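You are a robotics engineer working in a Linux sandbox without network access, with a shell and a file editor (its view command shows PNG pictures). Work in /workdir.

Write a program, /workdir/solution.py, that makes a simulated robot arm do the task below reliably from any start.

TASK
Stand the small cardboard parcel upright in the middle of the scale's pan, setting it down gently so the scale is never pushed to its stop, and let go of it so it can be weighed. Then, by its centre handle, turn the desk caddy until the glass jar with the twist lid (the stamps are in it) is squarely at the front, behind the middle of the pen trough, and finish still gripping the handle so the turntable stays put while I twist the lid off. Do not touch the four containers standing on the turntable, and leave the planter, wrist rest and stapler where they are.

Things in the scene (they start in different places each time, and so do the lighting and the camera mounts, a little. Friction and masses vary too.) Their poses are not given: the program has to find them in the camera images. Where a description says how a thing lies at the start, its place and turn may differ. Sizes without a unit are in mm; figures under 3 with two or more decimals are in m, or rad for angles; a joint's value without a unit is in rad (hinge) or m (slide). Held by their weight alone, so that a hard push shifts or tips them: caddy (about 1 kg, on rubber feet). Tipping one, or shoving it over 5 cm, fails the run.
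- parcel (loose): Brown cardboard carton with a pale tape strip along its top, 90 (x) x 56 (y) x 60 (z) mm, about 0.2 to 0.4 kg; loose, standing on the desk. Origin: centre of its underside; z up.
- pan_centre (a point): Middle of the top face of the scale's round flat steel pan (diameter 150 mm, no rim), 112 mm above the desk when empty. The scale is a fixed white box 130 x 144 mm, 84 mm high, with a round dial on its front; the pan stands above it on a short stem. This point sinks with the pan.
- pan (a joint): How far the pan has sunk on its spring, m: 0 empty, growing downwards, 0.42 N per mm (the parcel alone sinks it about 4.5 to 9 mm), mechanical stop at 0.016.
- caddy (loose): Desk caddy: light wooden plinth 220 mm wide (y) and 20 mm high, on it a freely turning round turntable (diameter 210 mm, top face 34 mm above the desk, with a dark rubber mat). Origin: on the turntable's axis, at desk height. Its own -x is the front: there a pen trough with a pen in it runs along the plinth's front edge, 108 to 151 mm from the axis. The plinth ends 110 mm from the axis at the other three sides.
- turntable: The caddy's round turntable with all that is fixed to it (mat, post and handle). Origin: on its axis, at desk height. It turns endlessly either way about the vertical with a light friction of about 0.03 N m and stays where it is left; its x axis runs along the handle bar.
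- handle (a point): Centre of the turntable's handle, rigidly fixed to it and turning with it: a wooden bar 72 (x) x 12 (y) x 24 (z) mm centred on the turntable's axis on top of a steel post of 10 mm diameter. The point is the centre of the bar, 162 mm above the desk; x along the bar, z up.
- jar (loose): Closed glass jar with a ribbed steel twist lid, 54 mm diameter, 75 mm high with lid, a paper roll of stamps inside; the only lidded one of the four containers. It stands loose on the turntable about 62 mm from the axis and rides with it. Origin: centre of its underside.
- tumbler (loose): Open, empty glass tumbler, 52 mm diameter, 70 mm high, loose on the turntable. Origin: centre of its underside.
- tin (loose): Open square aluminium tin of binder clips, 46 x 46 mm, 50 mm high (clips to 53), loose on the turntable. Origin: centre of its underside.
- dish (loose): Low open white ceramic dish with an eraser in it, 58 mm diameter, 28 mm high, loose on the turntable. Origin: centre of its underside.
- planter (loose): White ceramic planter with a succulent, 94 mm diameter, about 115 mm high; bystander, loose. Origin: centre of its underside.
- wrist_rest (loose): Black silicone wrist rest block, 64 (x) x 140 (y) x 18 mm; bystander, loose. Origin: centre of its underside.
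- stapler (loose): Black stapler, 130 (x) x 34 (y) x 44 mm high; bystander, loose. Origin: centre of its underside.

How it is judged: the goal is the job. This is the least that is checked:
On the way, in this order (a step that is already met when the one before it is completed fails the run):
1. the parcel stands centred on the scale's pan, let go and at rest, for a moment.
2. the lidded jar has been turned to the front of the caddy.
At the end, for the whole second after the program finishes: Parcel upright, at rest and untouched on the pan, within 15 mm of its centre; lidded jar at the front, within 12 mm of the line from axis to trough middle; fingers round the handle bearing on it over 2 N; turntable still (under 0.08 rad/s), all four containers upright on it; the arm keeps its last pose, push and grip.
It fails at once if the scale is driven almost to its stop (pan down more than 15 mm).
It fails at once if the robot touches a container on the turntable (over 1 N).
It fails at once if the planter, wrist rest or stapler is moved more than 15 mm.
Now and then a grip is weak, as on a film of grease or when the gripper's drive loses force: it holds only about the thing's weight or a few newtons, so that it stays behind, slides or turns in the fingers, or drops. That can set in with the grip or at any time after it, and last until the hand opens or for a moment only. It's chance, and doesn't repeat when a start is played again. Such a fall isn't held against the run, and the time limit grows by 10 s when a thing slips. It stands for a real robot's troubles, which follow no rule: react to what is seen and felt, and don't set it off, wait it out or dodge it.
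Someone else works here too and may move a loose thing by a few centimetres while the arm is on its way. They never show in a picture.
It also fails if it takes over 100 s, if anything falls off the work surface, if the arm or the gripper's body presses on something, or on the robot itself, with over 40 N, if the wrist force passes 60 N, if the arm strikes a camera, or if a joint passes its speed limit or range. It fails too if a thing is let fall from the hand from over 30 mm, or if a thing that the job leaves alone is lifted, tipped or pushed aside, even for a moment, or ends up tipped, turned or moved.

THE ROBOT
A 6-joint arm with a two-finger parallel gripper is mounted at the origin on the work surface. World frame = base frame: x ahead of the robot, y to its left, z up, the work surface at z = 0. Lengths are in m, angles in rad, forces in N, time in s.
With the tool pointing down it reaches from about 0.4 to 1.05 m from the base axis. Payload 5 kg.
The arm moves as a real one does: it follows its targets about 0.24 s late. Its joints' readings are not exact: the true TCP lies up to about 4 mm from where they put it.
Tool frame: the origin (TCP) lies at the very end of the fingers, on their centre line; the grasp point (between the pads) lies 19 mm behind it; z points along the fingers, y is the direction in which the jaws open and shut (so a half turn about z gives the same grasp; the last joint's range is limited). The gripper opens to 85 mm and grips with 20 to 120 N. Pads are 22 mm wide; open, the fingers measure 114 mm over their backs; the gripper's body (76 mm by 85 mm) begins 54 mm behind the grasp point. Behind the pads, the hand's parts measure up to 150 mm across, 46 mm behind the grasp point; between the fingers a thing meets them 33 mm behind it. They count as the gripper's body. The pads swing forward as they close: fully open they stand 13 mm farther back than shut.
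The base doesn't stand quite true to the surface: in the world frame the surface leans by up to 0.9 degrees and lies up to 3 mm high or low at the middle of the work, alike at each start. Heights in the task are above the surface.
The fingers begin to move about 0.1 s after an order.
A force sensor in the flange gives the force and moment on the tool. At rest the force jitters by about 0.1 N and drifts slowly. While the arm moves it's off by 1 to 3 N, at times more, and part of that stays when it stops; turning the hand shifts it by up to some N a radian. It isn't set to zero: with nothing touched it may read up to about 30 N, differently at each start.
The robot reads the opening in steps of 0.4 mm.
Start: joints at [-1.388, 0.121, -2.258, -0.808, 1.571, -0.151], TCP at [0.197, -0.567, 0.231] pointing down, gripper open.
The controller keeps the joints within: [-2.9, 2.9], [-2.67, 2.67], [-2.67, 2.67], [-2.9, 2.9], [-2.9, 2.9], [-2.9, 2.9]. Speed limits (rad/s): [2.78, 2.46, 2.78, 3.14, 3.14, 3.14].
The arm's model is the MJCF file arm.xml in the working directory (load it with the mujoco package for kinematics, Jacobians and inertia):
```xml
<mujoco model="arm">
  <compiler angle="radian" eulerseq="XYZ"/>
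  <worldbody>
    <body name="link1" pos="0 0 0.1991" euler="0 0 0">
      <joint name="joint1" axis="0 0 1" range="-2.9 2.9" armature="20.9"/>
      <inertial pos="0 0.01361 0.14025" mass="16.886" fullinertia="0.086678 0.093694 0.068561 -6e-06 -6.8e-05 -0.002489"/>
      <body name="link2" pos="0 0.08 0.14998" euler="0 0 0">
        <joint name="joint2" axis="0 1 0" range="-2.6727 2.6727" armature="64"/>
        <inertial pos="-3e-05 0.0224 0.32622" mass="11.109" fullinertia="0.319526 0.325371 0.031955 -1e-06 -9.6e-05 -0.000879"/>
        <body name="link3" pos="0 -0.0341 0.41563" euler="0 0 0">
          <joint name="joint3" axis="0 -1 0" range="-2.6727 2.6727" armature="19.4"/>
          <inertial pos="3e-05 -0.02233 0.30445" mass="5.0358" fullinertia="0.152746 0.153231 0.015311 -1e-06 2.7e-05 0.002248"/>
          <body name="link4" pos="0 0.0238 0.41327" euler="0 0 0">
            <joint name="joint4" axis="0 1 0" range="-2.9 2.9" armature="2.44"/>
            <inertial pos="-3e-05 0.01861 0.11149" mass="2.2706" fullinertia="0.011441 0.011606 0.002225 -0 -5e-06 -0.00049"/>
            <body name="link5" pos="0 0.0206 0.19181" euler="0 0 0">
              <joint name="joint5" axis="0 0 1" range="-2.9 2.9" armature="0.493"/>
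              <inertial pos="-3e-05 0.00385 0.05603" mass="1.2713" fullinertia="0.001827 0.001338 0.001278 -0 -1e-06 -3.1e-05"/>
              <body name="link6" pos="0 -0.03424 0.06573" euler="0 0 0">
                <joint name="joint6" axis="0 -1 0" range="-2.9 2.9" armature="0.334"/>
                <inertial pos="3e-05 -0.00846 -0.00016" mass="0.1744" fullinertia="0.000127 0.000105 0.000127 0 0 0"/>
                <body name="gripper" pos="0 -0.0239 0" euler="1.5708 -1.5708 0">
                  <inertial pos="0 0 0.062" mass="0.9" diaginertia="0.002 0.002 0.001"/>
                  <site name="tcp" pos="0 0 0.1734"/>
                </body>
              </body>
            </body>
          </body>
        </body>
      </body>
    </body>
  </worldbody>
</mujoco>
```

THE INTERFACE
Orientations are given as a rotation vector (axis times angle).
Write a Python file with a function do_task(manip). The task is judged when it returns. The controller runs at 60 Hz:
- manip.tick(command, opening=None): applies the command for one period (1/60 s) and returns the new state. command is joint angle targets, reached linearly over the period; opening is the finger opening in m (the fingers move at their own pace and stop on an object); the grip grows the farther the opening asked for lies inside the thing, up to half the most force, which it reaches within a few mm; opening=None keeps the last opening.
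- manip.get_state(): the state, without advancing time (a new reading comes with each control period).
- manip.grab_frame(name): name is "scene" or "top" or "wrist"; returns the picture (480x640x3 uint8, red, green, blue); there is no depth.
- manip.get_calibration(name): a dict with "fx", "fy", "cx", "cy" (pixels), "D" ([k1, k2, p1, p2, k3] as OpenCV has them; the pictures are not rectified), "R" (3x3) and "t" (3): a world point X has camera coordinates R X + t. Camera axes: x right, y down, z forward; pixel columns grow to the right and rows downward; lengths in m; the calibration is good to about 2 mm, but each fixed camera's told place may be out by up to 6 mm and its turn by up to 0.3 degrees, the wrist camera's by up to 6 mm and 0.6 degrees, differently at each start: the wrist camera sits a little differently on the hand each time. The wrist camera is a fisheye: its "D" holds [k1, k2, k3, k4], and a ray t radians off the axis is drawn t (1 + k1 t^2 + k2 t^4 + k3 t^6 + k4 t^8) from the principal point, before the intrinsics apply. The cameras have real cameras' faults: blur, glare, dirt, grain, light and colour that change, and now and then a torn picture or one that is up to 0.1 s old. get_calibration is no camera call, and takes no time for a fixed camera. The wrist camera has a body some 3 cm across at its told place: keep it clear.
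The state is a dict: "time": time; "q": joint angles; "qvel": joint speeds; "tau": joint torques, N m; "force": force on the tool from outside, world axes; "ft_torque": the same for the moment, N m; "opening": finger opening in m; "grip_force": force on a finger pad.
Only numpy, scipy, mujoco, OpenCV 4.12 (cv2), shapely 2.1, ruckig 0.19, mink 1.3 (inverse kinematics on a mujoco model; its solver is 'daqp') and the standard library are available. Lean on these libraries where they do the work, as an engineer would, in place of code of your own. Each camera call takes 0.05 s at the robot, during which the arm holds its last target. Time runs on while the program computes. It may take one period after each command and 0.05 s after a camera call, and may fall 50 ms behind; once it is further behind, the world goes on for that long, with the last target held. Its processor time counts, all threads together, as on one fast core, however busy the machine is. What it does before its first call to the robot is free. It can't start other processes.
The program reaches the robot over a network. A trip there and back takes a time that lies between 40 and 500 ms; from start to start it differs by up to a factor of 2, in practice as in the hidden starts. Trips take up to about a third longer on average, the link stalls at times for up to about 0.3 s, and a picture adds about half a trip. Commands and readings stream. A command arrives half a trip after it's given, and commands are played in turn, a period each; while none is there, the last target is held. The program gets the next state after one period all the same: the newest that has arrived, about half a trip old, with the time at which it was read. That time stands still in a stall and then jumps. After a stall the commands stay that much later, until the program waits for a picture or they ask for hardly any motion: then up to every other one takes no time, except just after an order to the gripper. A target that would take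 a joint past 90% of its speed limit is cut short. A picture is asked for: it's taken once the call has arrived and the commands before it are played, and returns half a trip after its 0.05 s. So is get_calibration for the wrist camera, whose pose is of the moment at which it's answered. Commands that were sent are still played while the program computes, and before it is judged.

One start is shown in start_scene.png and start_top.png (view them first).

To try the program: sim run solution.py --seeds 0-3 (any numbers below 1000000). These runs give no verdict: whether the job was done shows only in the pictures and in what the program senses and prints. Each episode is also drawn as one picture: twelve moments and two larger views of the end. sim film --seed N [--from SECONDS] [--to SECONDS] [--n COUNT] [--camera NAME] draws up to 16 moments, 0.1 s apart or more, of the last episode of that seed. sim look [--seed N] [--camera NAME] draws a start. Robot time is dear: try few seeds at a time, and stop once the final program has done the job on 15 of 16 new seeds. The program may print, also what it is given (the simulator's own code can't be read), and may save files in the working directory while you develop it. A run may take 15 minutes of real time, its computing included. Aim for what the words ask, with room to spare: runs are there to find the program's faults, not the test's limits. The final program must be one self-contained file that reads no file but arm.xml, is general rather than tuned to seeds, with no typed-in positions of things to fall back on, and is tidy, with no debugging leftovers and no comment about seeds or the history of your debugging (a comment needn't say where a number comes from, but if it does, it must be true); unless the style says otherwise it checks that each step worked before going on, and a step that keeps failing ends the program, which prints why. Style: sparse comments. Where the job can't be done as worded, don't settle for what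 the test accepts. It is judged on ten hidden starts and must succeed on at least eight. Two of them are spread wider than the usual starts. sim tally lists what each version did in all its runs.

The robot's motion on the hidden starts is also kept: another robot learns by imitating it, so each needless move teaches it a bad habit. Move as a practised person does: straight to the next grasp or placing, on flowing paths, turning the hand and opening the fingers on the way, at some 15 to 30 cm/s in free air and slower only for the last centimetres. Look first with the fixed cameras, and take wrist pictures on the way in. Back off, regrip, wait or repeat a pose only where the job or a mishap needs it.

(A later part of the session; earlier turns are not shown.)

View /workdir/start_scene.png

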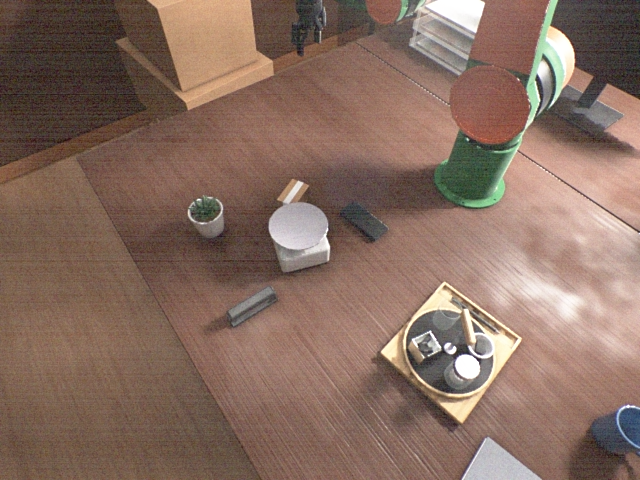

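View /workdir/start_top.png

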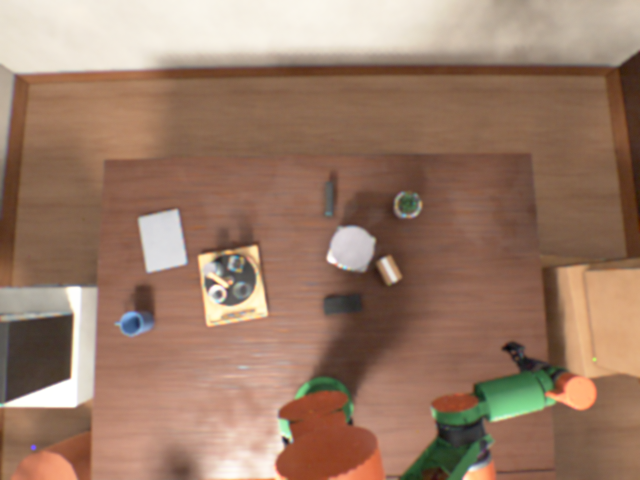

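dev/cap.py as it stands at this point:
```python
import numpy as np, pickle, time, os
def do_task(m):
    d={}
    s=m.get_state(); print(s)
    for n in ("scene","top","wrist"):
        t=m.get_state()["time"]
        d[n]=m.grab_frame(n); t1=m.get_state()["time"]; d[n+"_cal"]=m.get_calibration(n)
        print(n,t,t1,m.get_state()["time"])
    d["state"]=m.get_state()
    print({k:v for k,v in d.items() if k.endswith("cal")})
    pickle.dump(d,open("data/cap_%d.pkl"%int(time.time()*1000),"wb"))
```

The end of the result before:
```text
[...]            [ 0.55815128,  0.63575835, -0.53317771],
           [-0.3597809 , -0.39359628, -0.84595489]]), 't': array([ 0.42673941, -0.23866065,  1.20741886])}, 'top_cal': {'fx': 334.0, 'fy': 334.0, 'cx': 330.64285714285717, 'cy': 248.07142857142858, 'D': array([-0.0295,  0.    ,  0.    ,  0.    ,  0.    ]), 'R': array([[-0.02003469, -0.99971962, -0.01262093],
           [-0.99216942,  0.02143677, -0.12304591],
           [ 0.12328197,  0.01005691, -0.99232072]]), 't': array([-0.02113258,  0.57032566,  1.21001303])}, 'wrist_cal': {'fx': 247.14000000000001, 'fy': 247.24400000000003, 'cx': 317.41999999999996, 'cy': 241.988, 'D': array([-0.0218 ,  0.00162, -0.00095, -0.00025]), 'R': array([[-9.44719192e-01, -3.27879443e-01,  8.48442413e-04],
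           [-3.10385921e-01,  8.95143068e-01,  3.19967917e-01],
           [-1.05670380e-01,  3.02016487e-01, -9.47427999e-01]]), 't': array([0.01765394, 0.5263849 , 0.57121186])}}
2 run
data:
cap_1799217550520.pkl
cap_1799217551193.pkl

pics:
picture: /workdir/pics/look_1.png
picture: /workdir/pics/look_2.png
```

```bash
cd /workdir; cat > dev/cap.py <<'E'
import numpy as np, pickle, time, os
def do_task(m):
    d={}
    for n in ("scene","top"):
        d[n]=m.grab_frame(n); d[n+"_cal"]=m.get_calibration(n)
    pickle.dump(d,open("data/cap_%d.pkl"%int(time.time()*1000),"wb"))
E
sim run dev/cap.py --seeds 2-13 | grep seed; cat > dev/mont.py <<'E'
import pickle,glob,cv2,numpy as np
fs=sorted(glob.glob('data/cap_*.pkl'))
D=[pickle.load(open(f,'rb')) for f in fs]
for n in('scene','top'):
  for k in range(0,len(D),6):
    im=[d[n] for d in D[k:k+6]]
    while len(im)<6: im.append(im[0]*0)
    cv2.imwrite(f'pics/m_{n}{k//6}.png',np.vstack([np.hstack(im[:3]),np.hstack(im[3:])])[...,::-1])
cv2.imwrite('pics/w0.png',np.hstack([D[0]['wrist'],D[1]['wrist']])[...,::-1])
E
python dev/mont.py; ls pics
```

View /workdir/pics/m_scene0.png

View /workdir/pics/m_top0.png

View /workdir/pics/m_scene1.png

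View /workdir/pics/m_top1.png

View /workdir/pics/w0.png

```text
seed 2: ran (2.02 s)
seed 3: ran (1.87 s)
seed 4: ran (1.89 s)
seed 5: ran (2.28 s)
seed 6: ran (1.94 s)
seed 7: ran (1.89 s)
seed 8: ran (1.89 s)
seed 9: ran (2.01 s)
seed 10: ran (1.92 s)
seed 11: ran (1.83 s)
seed 12: ran (2.13 s)
seed 13: ran (1.95 s)
look_1.png
look_2.png
m_scene0.png
m_scene1.png
m_scene2.png
m_top0.png
m_top1.png
m_top2.png
w0.png
```

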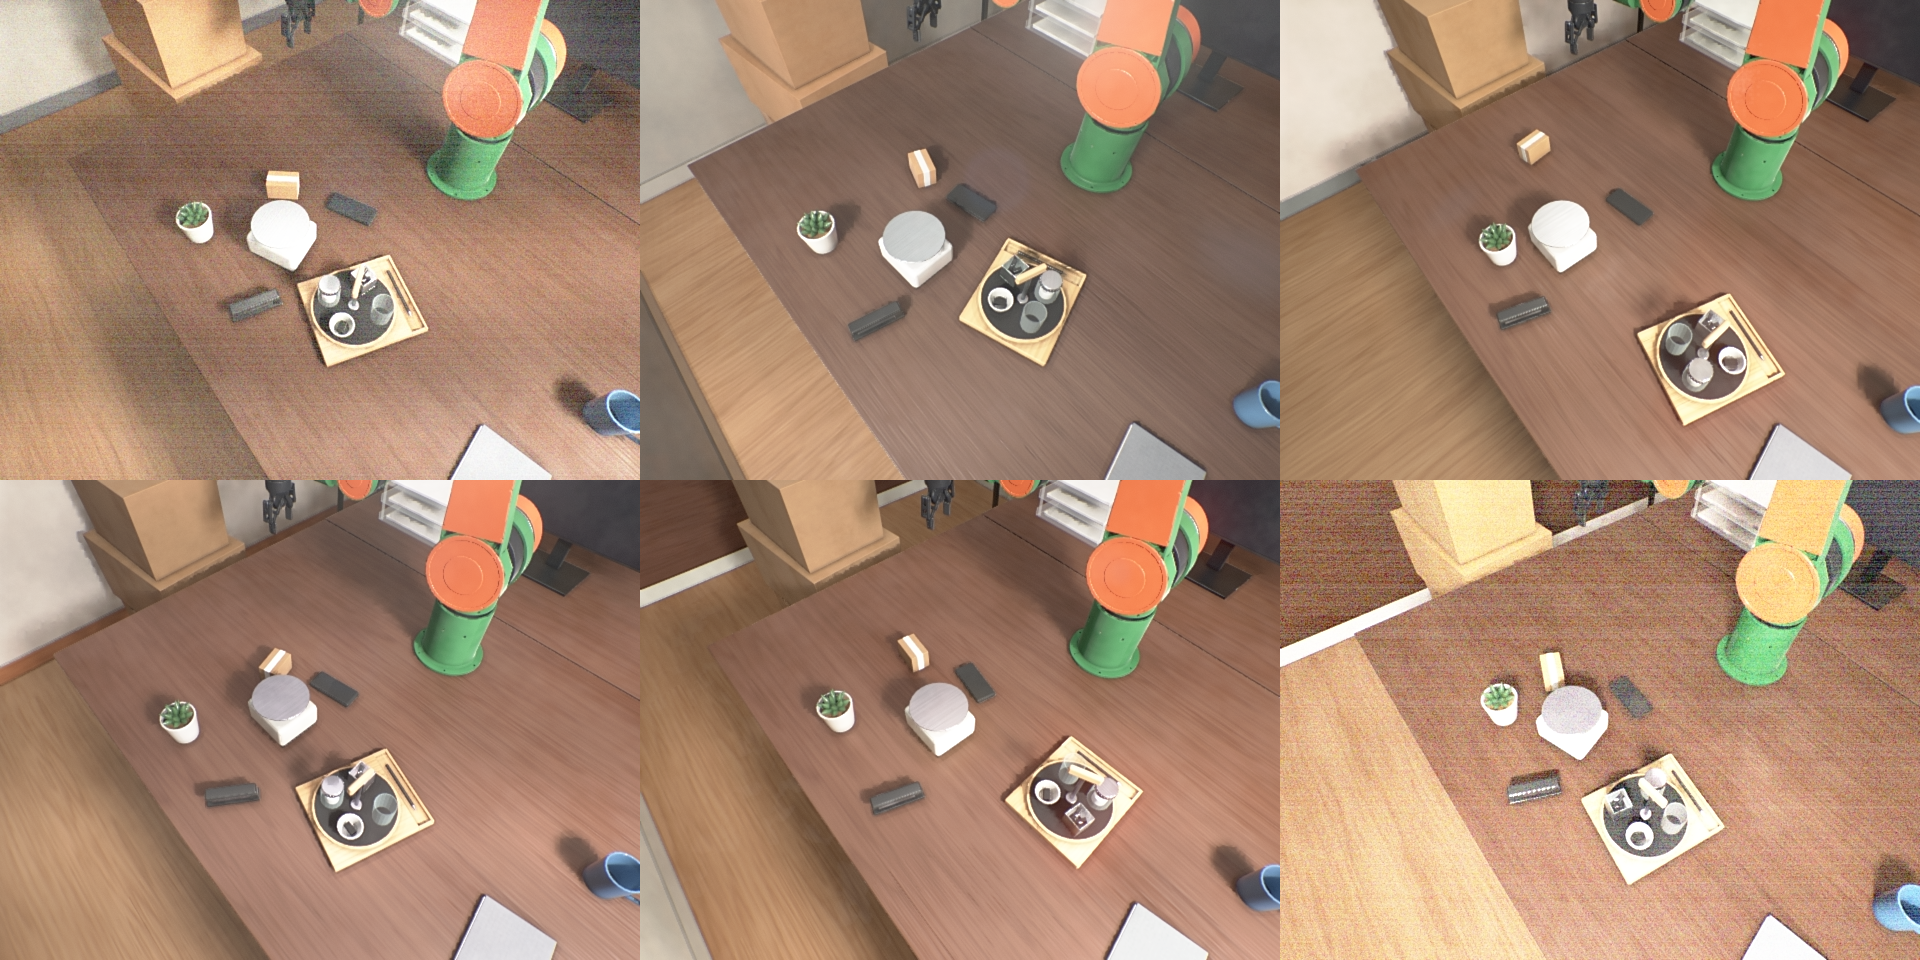

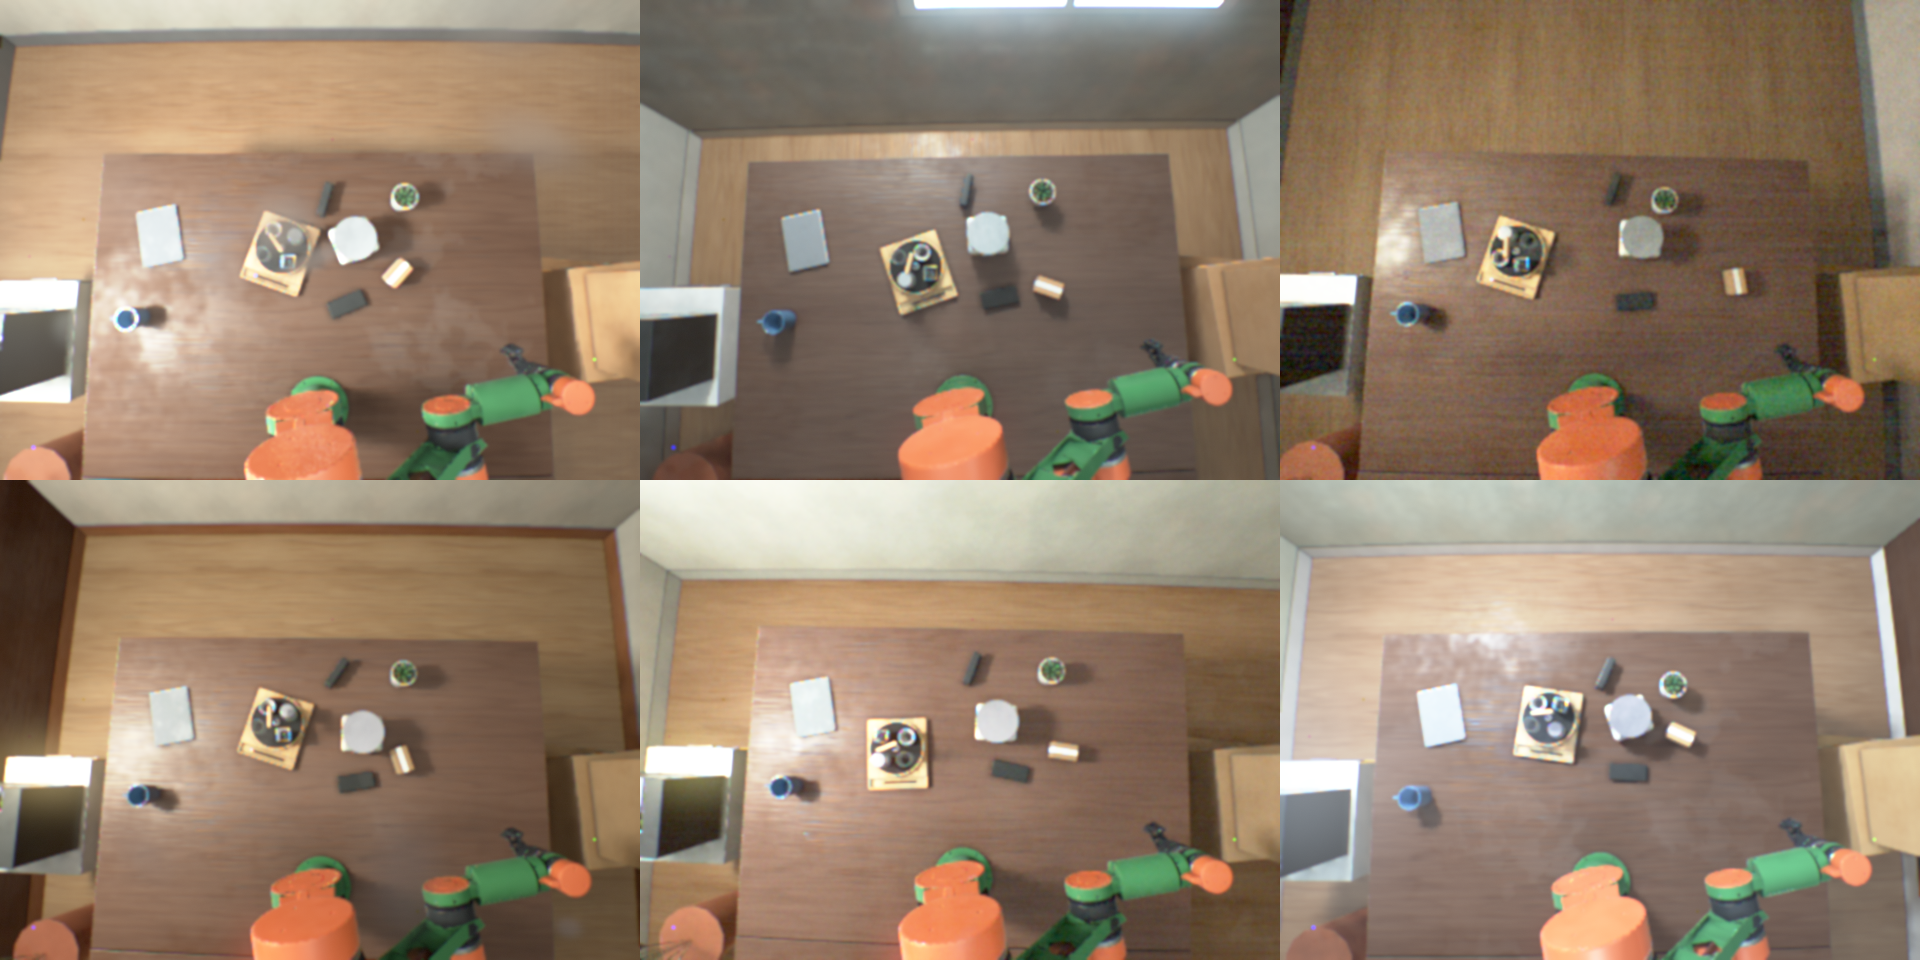

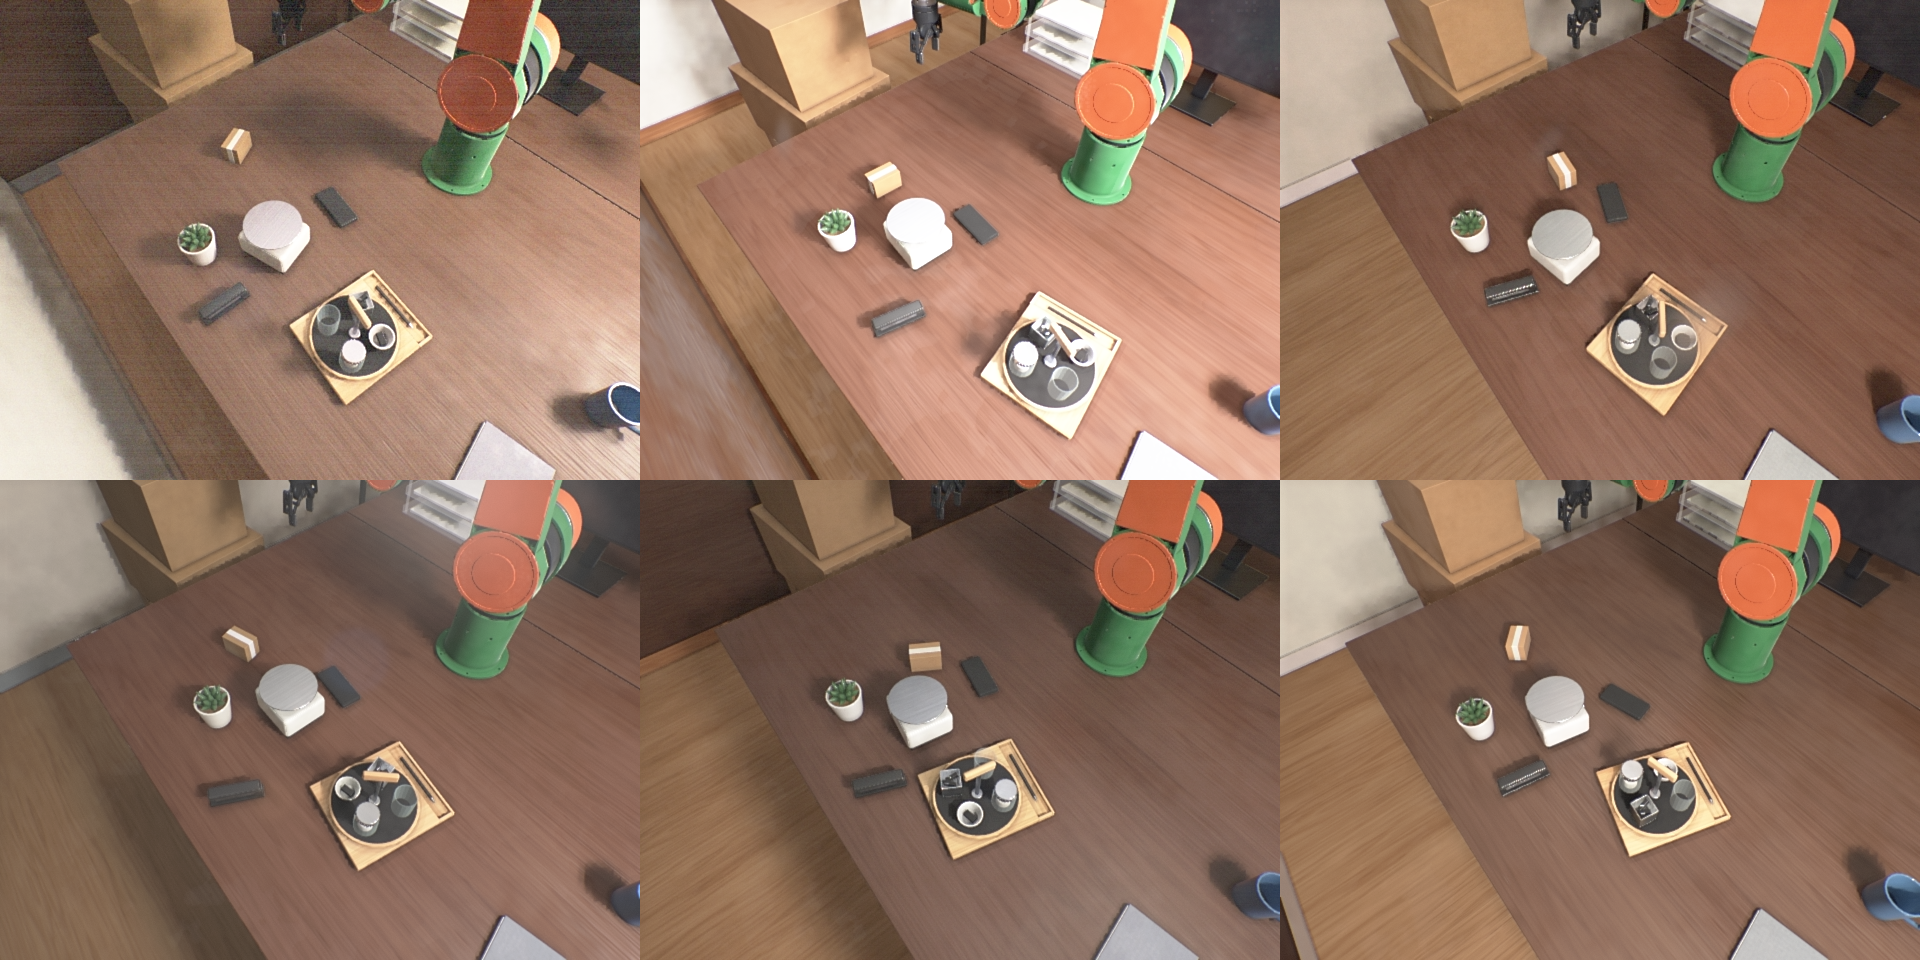

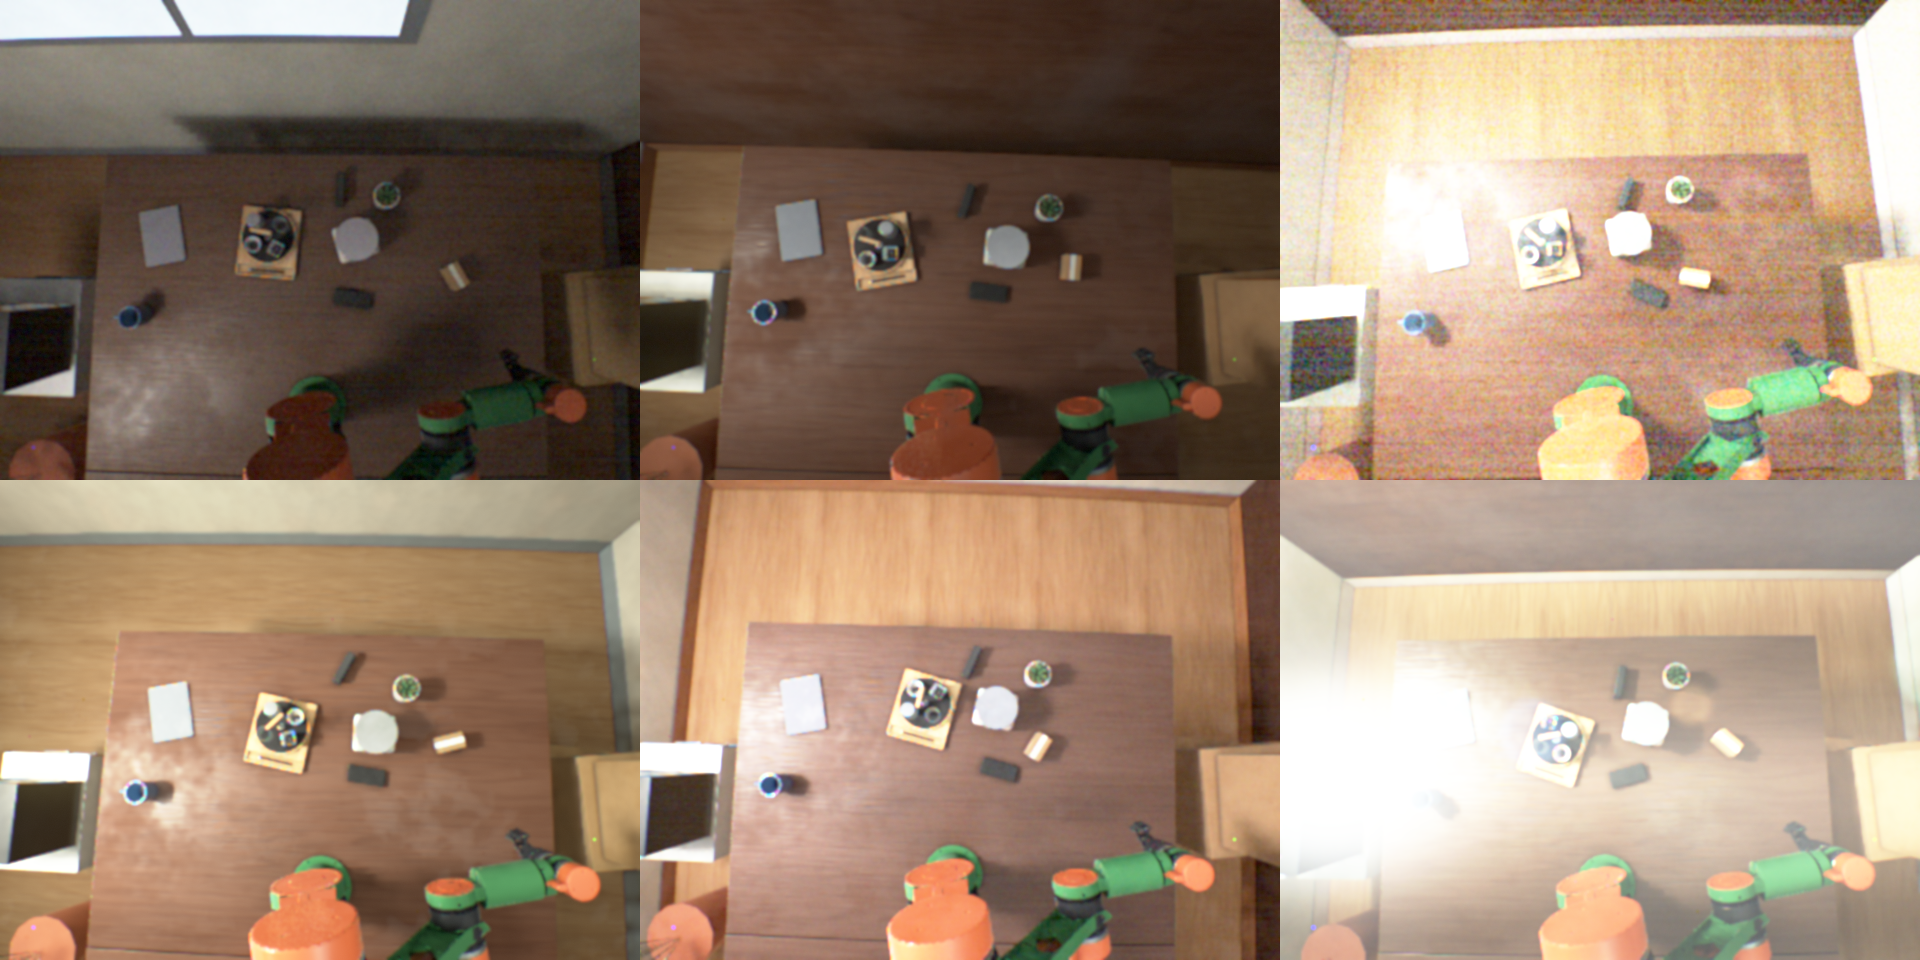

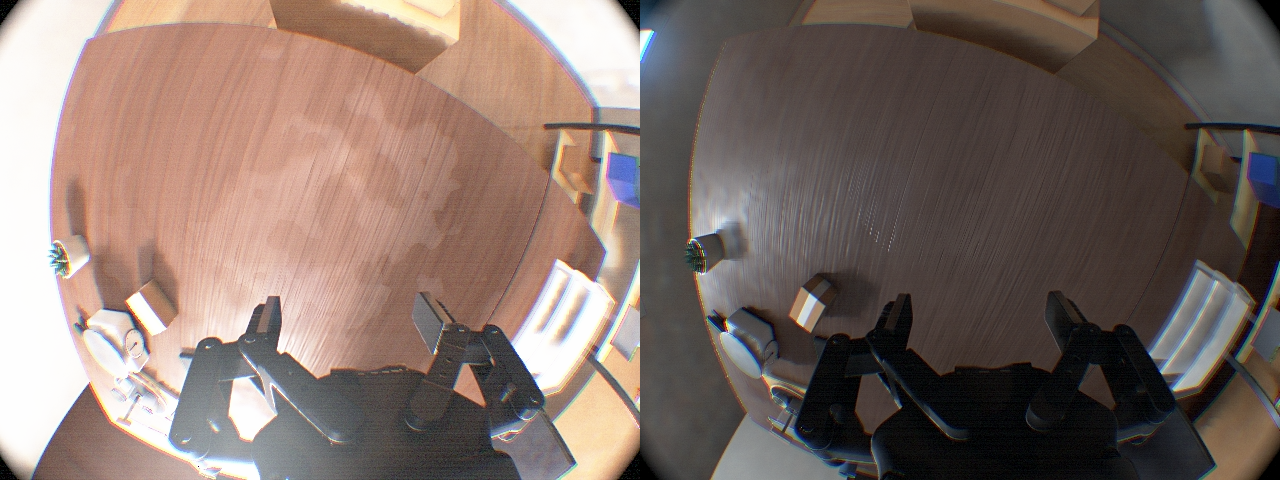

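```bash
cd /workdir; cat > dev/g.py <<'E'
import pickle,glob,cv2,numpy as np,mujoco
np.set_printoptions(precision=4,suppress=True)
fs=sorted(glob.glob('data/cap_*.pkl'))
D=[pickle.load(open(f,'rb')) for f in fs]
m=mujoco.MjModel.from_xml_path('arm.xml');d=mujoco.MjData(m)
d.qpos[:]=D[0]['state']['q'];mujoco.mj_kinematics(m,d)
p=d.site_xpos[0];R=d.site_xmat[0].reshape(3,3);print(p,R)
c=D[0]['wrist_cal'];print(R.T@(-c['R'].T@c['t']-p),'\n',c['R']@R)
for n in('scene','top'):
  c=D[0][n+'_cal'];print(-c['R'].T@c['t'])
def ortho(d,n,z):
  c=d[n+'_cal'];x,y=np.meshgrid(np.arange(.85,.25,-.0015),np.arange(.5,-.6,-.0015),indexing='ij')
  X=np.stack([x,y,x*0+z],-1).reshape(-1,3)
  K=np.array([[c['fx'],0,c['cx']],[0,c['fy'],c['cy']],[0,0,1]])
  u=cv2.projectPoints(X,cv2.Rodrigues(c['R'])[0],c['t'],K,c['D'])[0].reshape(*x.shape,2).astype('f')
  return cv2.remap(d[n],u,None,cv2.INTER_CUBIC)
cv2.imwrite('pics/o.png',np.vstack([np.hstack([ortho(D[i],n,.06) for n in('scene','top')]) for i in(3,5,8)])[...,::-1])
E
python dev/g.py
```

View /workdir/pics/o.png

```text
[ 0.1966 -0.5668  0.2313] [[ 0.3276 -0.9448 -0.0001]
 [-0.9448 -0.3276  0.0002]
 [-0.0002 -0.     -1.    ]]
[ 0.0815 -0.0181 -0.1415] 
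 [[ 0.0002  1.     -0.0009]
 [-0.9475 -0.     -0.3198]
 [-0.3198  0.0009  0.9475]]
[0.8838 0.3647 0.9289]
[ 0.4338 -0.0559  1.2495]
```

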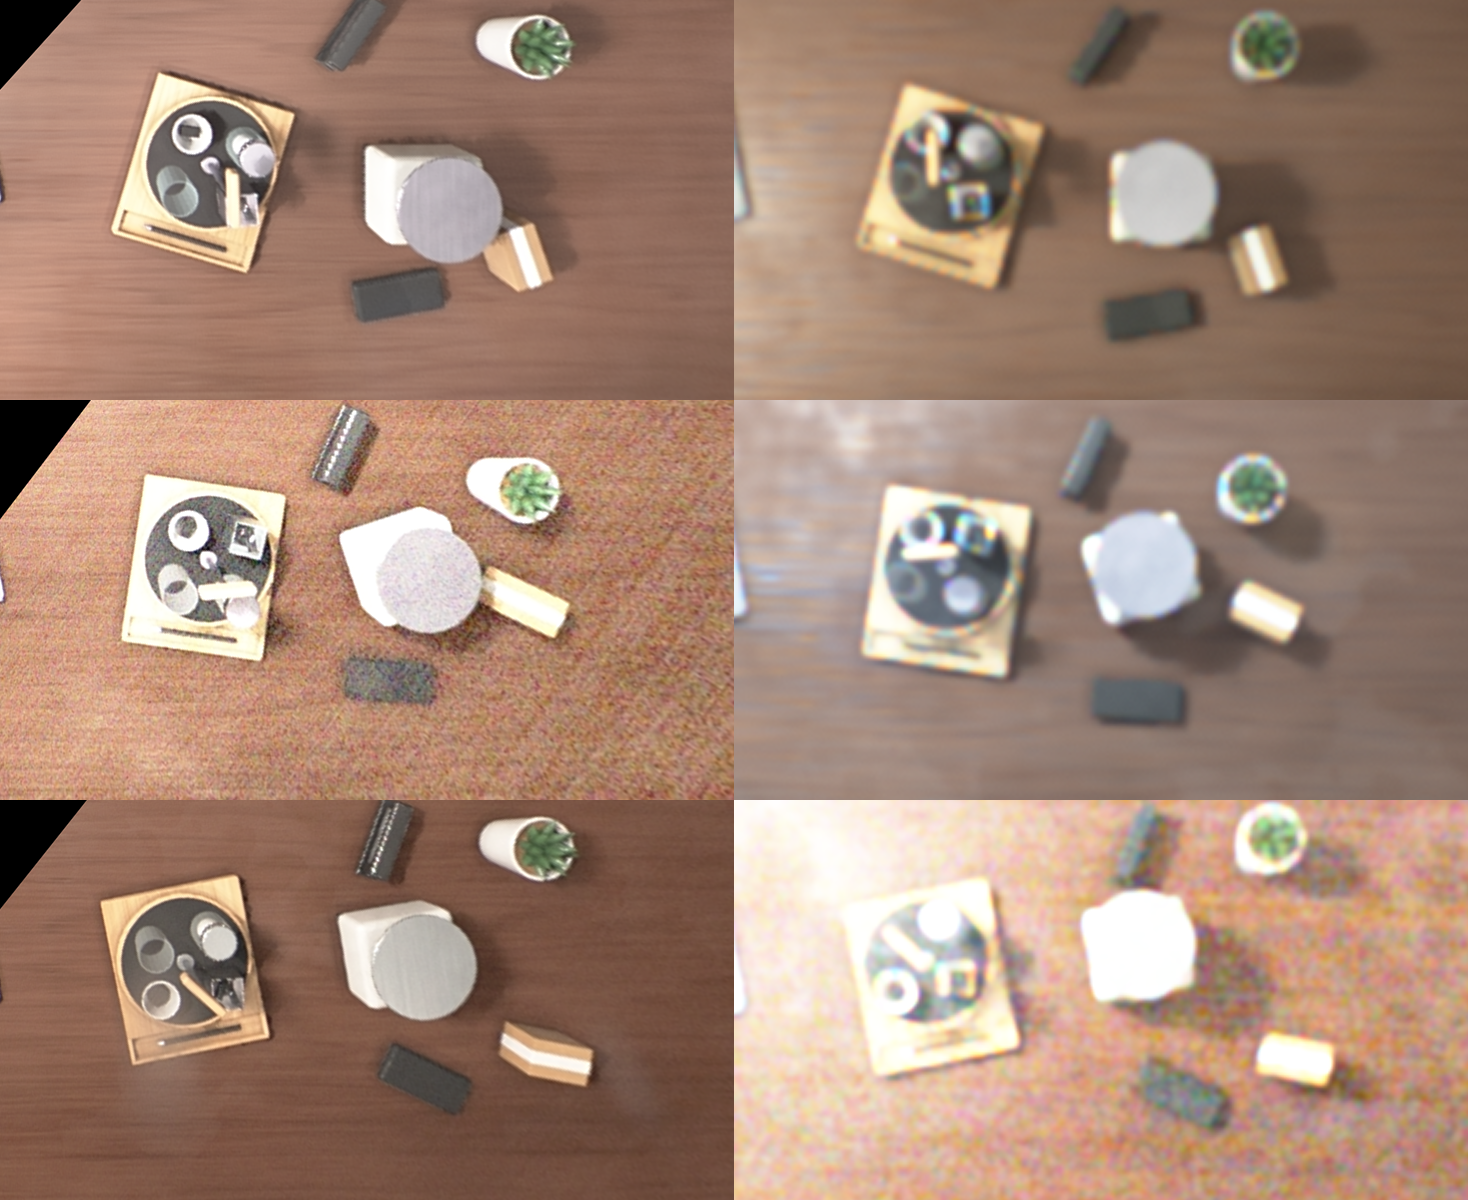

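```bash
cd /workdir; cat > dev/vis.py <<'E'
import cv2
import mujoco
import numpy as np
from scipy.spatial.transform import Rotation

cv2.setNumThreads(1)

PARCEL = np.array([0.090, 0.056, 0.060])
TAPE = 0.020
PAN_R, PAN_Z = 0.075, 0.112
PLINTH_Z, MAT_R, MAT_Z = 0.020, 0.100, 0.034
BAR = np.array([0.072, 0.012, 0.024])
BAR_TOP = 0.174
JAR_R, JAR_RING, LID_Z = 0.027, 0.062, 0.109

LIGHT, PALE, YELLOW = np.array([[0.2, 0.7, 0.1], [0.0, 0.2, 0.8], [0.5, 0.5, -1.0]])


def wrap(a, period=2 * np.pi):
    return (a + period / 2) % period - period / 2


def rot_z(a):
    c, s = np.cos(a), np.sin(a)
    return np.array([[c, -s, 0], [s, c, 0], [0, 0, 1.0]])


class View:
    def __init__(self, image, cal):
        self.image = image.astype(np.float32)
        self.f = np.array([cal["fx"], cal["fy"]])
        self.c = np.array([cal["cx"], cal["cy"]])
        self.D, self.R, self.t = (np.array(cal[k], float) for k in "DRt")
        self.blocked = np.zeros(image.shape[:2], np.uint8)

    @property
    def eye(self):
        return -self.R.T @ self.t

    def project(self, X):
        p = X @ self.R.T + self.t
        x, y, z = p[..., 0], p[..., 1], p[..., 2]
        if len(self.D) == 4:
            r = np.hypot(x, y) + 1e-9
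            a = np.arctan2(r, z)
            s = a * np.polyval([*self.D[::-1], 1], a * a) / r
            x, y = x * s, y * s
        else:
            k1, k2, p1, p2, k3 = self.D
            x, y = x / z, y / z
            r2 = np.minimum(x * x + y * y, 1.5)
            s = 1 + r2 * (k1 + r2 * (k2 + r2 * k3))
            x, y = (x * s + 2 * p1 * x * y + p2 * (r2 + 2 * x * x),
                    y * s + 2 * p2 * x * y + p1 * (r2 + 2 * y * y))
        return np.stack([x, y], -1) * self.f + self.c

    def sample(self, uv):
        return cv2.remap(self.image, uv.astype(np.float32), None, cv2.INTER_LINEAR,
                         borderMode=cv2.BORDER_REPLICATE)

    def sees(self, uv):
        h, w = self.blocked.shape
        u, v = np.rint(uv[..., 0]).astype(int), np.rint(uv[..., 1]).astype(int)
        inside = (u > 2) & (u < w - 3) & (v > 2) & (v < h - 3)
        return inside & (self.blocked[v.clip(0, h - 1), u.clip(0, w - 1)] == 0)


# An outline has one row per edge point: position, tangent, and the colour that rises towards its left.
def line(a, b, colour, step=0.004):
    a, b = np.array(a, float), np.array(b, float)
    length = np.linalg.norm(b - a)
    n = max(int(length / step), 3)
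    points = a + np.outer((np.arange(n) + 0.5) / n, b - a)
    return np.hstack([points, np.tile([*(b - a) / length, *colour], (n, 1))])


def rectangle(x0, x1, half_y, z, colour, step=0.004):
    c = [(x0, -half_y, z), (x1, -half_y, z), (x1, half_y, z), (x0, half_y, z)]
    return np.vstack([line(c[i], c[(i + 1) % 4], colour, step) for i in range(4)])


def circle(r, z, colour, n=90):
    a = np.arange(n) * 2 * np.pi / n
    return np.column_stack([r * np.cos(a), r * np.sin(a), np.full(n, z), -np.sin(a), np.cos(a),
                            np.zeros(n), np.tile(colour, (n, 1))])


def posed(outline, pose):
    R = rot_z(pose[3])
    return np.hstack([outline[:, :3] @ R.T + pose[:3], outline[:, 3:6] @ R.T, outline[:, 6:]])


HX, HY, HZ = PARCEL * [0.5, 0.5, 1]
PARCEL_TOP = np.vstack([rectangle(-HX, HX, HY, HZ, LIGHT),
                        line((-HX, -TAPE / 2, HZ), (HX, -TAPE / 2, HZ), PALE),
                        line((HX, TAPE / 2, HZ), (-HX, TAPE / 2, HZ), PALE)])
PAN_RIM = circle(PAN_R, PAN_Z, PALE)
CADDY = np.vstack([rectangle(-0.151, 0.110, 0.110, PLINTH_Z, LIGHT, 0.008), circle(MAT_R, MAT_Z, -LIGHT)])


def search(views, outline, height, yaws, centre, reach, cell=0.004, keep=4):
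    """Best (x, y, 0, yaw) poses of a flat outline, by correlation in pictures rectified to its height."""
    half = int(np.linalg.norm(outline[:, :2], axis=1).max() / cell) + 2
    axes = [c + cell * np.arange(-int(r / cell) - half, int(r / cell) + half + 1) for c, r in zip(centre, reach)]
    x, y = np.meshgrid(*axes, indexing="ij")
    colours, which = np.unique(outline[:, 6:], axis=0, return_inverse=True)
    fields = []
    for view in views:
        uv = view.project(np.stack([x, y, np.full_like(x, height)], -1))
        flat = cv2.GaussianBlur(view.sample(uv), (0, 0), 1.0)
        seen = view.sees(uv)
        field = []
        for colour in colours:
            g = np.array(np.gradient(flat @ colour.astype(np.float32)))
            size = np.hypot(*g)
            field.append(g * seen / (size + 3 * np.median(size) + 1))
        fields.append(np.array(field, np.float32))
    nx, ny = x.shape[0] - 2 * half, x.shape[1] - 2 * half
    scores = np.zeros((len(yaws), nx, ny), np.float32)
    for k, yaw in enumerate(yaws):
        edge = posed(outline, np.array([0, 0, 0, yaw]))
        cells = np.rint(edge[:, :2] / cell).astype(int) + half
        kernel = np.zeros((len(colours), 2, 2 * half + 1, 2 * half + 1), np.float32)
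        np.add.at(kernel, (which, 0, *cells.T), -edge[:, 4] / len(edge))
        np.add.at(kernel, (which, 1, *cells.T), edge[:, 3] / len(edge))
        for field in fields:
            score = sum(cv2.matchTemplate(f, t, cv2.TM_CCORR) for fs, ts in zip(field, kernel) for f, t in zip(fs, ts))
            scores[k] += cv2.dilate(score, np.ones((3, 3))) * 0.7 + score * 0.3
    best, turn = scores.max(0), scores.argmax(0)
    found = []
    for _ in range(keep):
        i, j = np.unravel_index(best.argmax(), best.shape)
        found.append((best[i, j] / len(views), np.array([axes[0][i + half], axes[1][j + half], 0, yaws[turn[i, j]]])))
        best[max(i - 6, 0):i + 7, max(j - 6, 0):j + 7] = -9
    return found
E
cat > dev/t1.py <<'E'
import sys;sys.path.insert(0,'dev')
from vis import *
import pickle,glob,time
np.set_printoptions(precision=3,suppress=True)
D=[pickle.load(open(f,'rb')) for f in sorted(glob.glob('data/cap_*.pkl'))]
for d in D:
  V=[View(d[n],d[n+'_cal']) for n in('scene','top')]
  t=time.time();o=[]
  for ol,h,yaws,c in((PARCEL_TOP,.06,np.arange(18)*np.pi/18,.004),(PAN_RIM,.112,[0],.004),(CADDY,.027,np.arange(36)*np.pi/18,.007)):
    r=search(V,ol,h,yaws,(.6,-.05),(.33,.65),c);o.append((r[0][1][[0,1,3]],'%.2f %.2f %.2fs'%(r[0][0],r[1][0],time.time()-t)));t=time.time()
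  print(*[x for y in o for x in y],'%.3f'%np.linalg.norm(o[0][0][:2]-o[1][0][:2]))
E
python dev/t1.py
```

```text
[ 0.476 -0.286  2.443] 0.72 0.37 0.35s [ 0.592 -0.126  0.   ] 0.63 0.42 0.06s [0.572 0.132 5.934] 0.66 0.38 0.31s 0.198
[ 0.428 -0.314  1.222] 0.78 0.54 0.36s [ 0.628 -0.094  0.   ] 0.64 0.43 0.08s [0.509 0.174 0.349] 0.73 0.31 0.35s 0.297
[ 0.46  -0.502  0.175] 0.62 0.43 0.31s [ 0.604 -0.15   0.   ] 0.65 0.37 0.07s [0.558 0.307 5.934] 0.69 0.43 0.31s 0.380
[ 0.46  -0.286  0.349] 0.73 0.41 0.22s [ 0.556 -0.134  0.   ] 0.61 0.40 0.06s [0.593 0.181 5.934] 0.70 0.31 0.35s 0.180
[ 0.476 -0.358  1.396] 0.76 0.60 0.31s [ 0.572 -0.102  0.   ] 0.61 0.41 0.08s [0.474 0.258 0.   ] 0.72 0.48 0.30s 0.273
[ 0.536 -0.298  1.222] 0.66 0.47 0.29s [ 0.6   -0.106  0.   ] 0.50 0.32 0.06s [0.607 0.188 6.109] 0.71 0.45 0.33s 0.202
[ 0.48  -0.498  0.524] 0.65 0.37 0.32s [ 0.604 -0.134  0.   ] 0.61 0.41 0.07s [0.621 0.188 0.   ] 0.65 0.38 0.35s 0.385
[ 0.512 -0.422  2.967] 0.68 0.43 0.32s [ 0.572 -0.178  0.   ] 0.73 0.36 0.07s [0.579 0.286 0.175] 0.73 0.43 0.35s 0.251
[ 0.46  -0.338  1.396] 0.63 0.50 0.35s [ 0.624 -0.106  0.   ] 0.48 0.37 0.08s [0.607 0.216 0.175] 0.60 0.38 0.34s 0.284
[ 0.524 -0.446  1.92 ] 0.75 0.58 0.33s [ 0.548 -0.174  0.   ] 0.63 0.42 0.07s [0.572 0.167 6.109] 0.68 0.50 0.33s 0.273
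[ 0.488 -0.294  2.618] 0.76 0.46 0.20s [ 0.616 -0.134  0.   ] 0.61 0.43 0.06s [0.635 0.132 6.109] 0.69 0.34 0.28s 0.205
[ 0.516 -0.45   0.873] 0.67 0.50 0.32s [ 0.576 -0.154  0.   ] 0.62 0.40 0.07s [0.53  0.181 5.934] 0.65 0.34 0.34s 0.302
[ 0.576 -0.366  0.349] 0.75 0.52 0.33s [ 0.62 -0.17  0.  ] 0.56 0.33 0.06s [0.516 0.202 6.109] 0.64 0.48 0.31s 0.201
[ 0.512 -0.402  2.443] 0.71 0.41 0.30s [ 0.588 -0.118  0.   ] 0.68 0.37 0.07s [0.607 0.139 6.109] 0.69 0.48 0.34s 0.294
```

```bash
cd /workdir; cat > dev/arm.py <<'E'

DT = 1 / 60
DOWN = np.diag([1.0, -1.0, -1.0])


class Arm:
    """Streams hand poses (x, y, z, yaw) with the tool pointing down."""

    def __init__(self, manip):
        self.manip = manip
        self.model = mujoco.MjModel.from_xml_path("arm.xml")
        self.data = mujoco.MjData(self.model)
        self.state = manip.get_state()
        self.q = np.array(self.state["q"])
        position, _ = self.forward(self.q)
        self.pose = np.append(position, self.q[0] - self.q[5])
        self.opening = 0.085

    def forward(self, q):
        self.data.qpos[:] = q
        mujoco.mj_kinematics(self.model, self.data)
        return self.data.site_xpos[0].copy(), self.data.site_xmat[0].reshape(3, 3).copy()

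    def inverse(self, pose, steps=2):
        q, goal, jac = self.q.copy(), rot_z(pose[3]) @ DOWN, np.zeros((6, 6))
        for _ in range(steps):
            position, R = self.forward(q)
            mujoco.mj_comPos(self.model, self.data)
            mujoco.mj_jacSite(self.model, self.data, jac[:3], jac[3:], 0)
            q += np.linalg.solve(jac, np.append(pose[:3] - position, cv2.Rodrigues(goal @ R.T)[0]))
        return q

    def tick(self, pose=None):
        if pose is not None:
            self.pose, self.q = np.array(pose), self.inverse(pose)
        self.state = self.manip.tick(self.q, self.opening)

    def wait(self, seconds):
        for _ in range(round(seconds / DT)):
            self.tick()

    def move(self, *waypoints, **kw):
        for pose in trajectory([self.pose, *waypoints], **kw):
            self.tick(pose)


def trajectory(waypoints, speed=0.28, turn_rate=1.5, accel=0.8, landing=None, rounding=0.06):
    """Poses, one per period, along the waypoints with rounded corners; landing = (last distance, its speed)."""
    scale = np.array([1, 1, 1, speed / turn_rate])
    corners = np.array(waypoints, float) * scale
    path = [corners[:1]]
    u = np.linspace(0, 1, 20)[:, None]
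    for a, b, c in zip(corners, corners[1:], corners[2:]):
        entry, leave = (b + (n - b) * min(0.5, rounding / (np.linalg.norm(n - b) + 1e-9)) for n in (a, c))
        path.append((1 - u) ** 2 * entry + 2 * u * (1 - u) * b + u ** 2 * leave)
    path = np.vstack([*path, corners[-1:]])
    arc = np.append(0, np.cumsum(np.linalg.norm(np.diff(path, axis=0), axis=1)))
    slow_length, slow = landing or (0, speed)
    s, v, along = 0.0, 0.0, [0.0]
    while s < arc[-1]:
        left = arc[-1] - s
        v = min(v + accel * DT, speed, np.sqrt(2 * accel * left),
                np.sqrt(slow ** 2 + 2 * accel * max(left - slow_length, 0)))
        s += max(v, 0.002) * DT
        along.append(s)
    poses = np.column_stack([np.interp(along, arc, column) for column in path.T]) / scale
    window = np.hanning(11) / np.hanning(11).sum()
    padded = np.pad(poses, ((9, 9), (0, 0)), "edge")
    return np.column_stack([np.convolve(column, window, "valid") for column in padded.T])
E
cat > dev/rec.py <<'E'

class _Rec:
    def __init__(s,m): s.m=m; s.log=[]; s.pics=[]
    def tick(s,q,opening=None):
        st=s.m.tick(q,opening); s.log.append((np.array(q),opening,st)); return st
    def get_state(s): return s.m.get_state()
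    def grab_frame(s,n):
        im=s.m.grab_frame(n); s.pics.append(dict(name=n,img=im,k=len(s.log),state=s.m.get_state())); return im
    def get_calibration(s,n):
        c=s.m.get_calibration(n); s.__dict__.setdefault('cal',{})[n]=(c,s.m.get_state()); return c
_task=do_task
def do_task(m):
    import pickle,time
    r=_Rec(m)
    try: _task(r)
    finally:
        f="data/%s_%d.pkl"%(TAG,int(time.time()*1000)); print(f)
        pickle.dump(dict(log=r.log,pics=r.pics,cal=r.cal),open(f,"wb"))
E
cat > dev/col.py <<'E'
TAG='col'
def do_task(m):
    a=Arm(m)
    V=[View(m.grab_frame(n),m.get_calibration(n)) for n in('scene','top')]
    m.grab_frame('wrist'); m.get_calibration('wrist')
    pa,pn,cd=[search(V,ol,h,yaws,(.6,-.05),(.33,.65),c)[0][1] for ol,h,yaws,c in((PARCEL_TOP,.06,np.arange(18)*np.pi/18,.004),(PAN_RIM,.112,[0],.004),(CADDY,.027,np.arange(36)*np.pi/18,.007))]
    print(pa,pn,cd)
    def pic(): a.wait(.4); m.grab_frame('wrist')
    b=np.arctan2(pa[1],pa[0]); y=b+wrap(pa[3]-b,np.pi)
    a.move([pa[0],pa[1],.2,y],[pa[0],pa[1],.10,y]); pic()
    a.move([pa[0],pa[1],.022,y],landing=(.015,.06)); a.wait(.2); a.opening=.04; a.wait(1.0); pic()
    a.move([pa[0],pa[1],.165,y],[pn[0],pn[1],.165,y]); pic()
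    a.move([pn[0],pn[1],.128,y],speed=.02); a.wait(.6); pic()
    for o in np.linspace(.056,.085,40): a.opening=o; a.tick()
    a.wait(.5)
    a.move([pn[0],pn[1],.22,y]); pic()
    for y in (y,1.5,-1.5):
        a.move([cd[0],cd[1],.21,y]); pic()
    m.grab_frame('scene');m.grab_frame('top')
E
cat dev/vis.py dev/arm.py dev/col.py dev/rec.py > dev/run.py; sim run dev/run.py --seeds 0-2
```

```text
seed 0: ran (27.02 s, 0.19 s of it while the program computed)
  peaks (forces smoothed over 0.04 s; joint_speed as a share of its limit): {'wrist_N': 28.9, 'joint_speed': 0.48}
  printed:
    [ 0.476      -0.286       0.          2.44346095] [ 0.592 -0.126  0.     0.   ] [0.572      0.132      0.         5.93411946]
    data/col_1799217940668.pkl
seed 1: ran (27.28 s, 0.18 s of it while the program computed)
  peaks (forces smoothed over 0.04 s; joint_speed as a share of its limit): {'wrist_N': 38.99, 'joint_speed': 0.48}
  printed:
    [ 0.428      -0.314       0.          1.22173048] [ 0.628 -0.094  0.     0.   ] [0.509      0.174      0.         0.34906585]
    data/col_1799217942296.pkl
seed 2: stopped at 5.49 s: the force at the wrist passed 60 N (5.49 s, 0.18 s of it while the program computed)
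  peaks (forces smoothed over 0.04 s; joint_speed as a share of its limit): {'wrist_N': 60.47, 'joint_speed': 0.23}; upsets: ['parcel was moved 19 mm at 3.4 s']
  printed:
    [ 0.46       -0.502       0.          0.17453293] [ 0.604 -0.15   0.     0.   ] [0.558      0.307      0.         5.93411946]
    data/col_1799217889941.pkl
seed 0 drawn, picture: /workdir/pics/film_17_0.png
seed 1 drawn, picture: /workdir/pics/film_17_1.png
seed 2 drawn, picture: /workdir/pics/film_17_2.png
3 run
```

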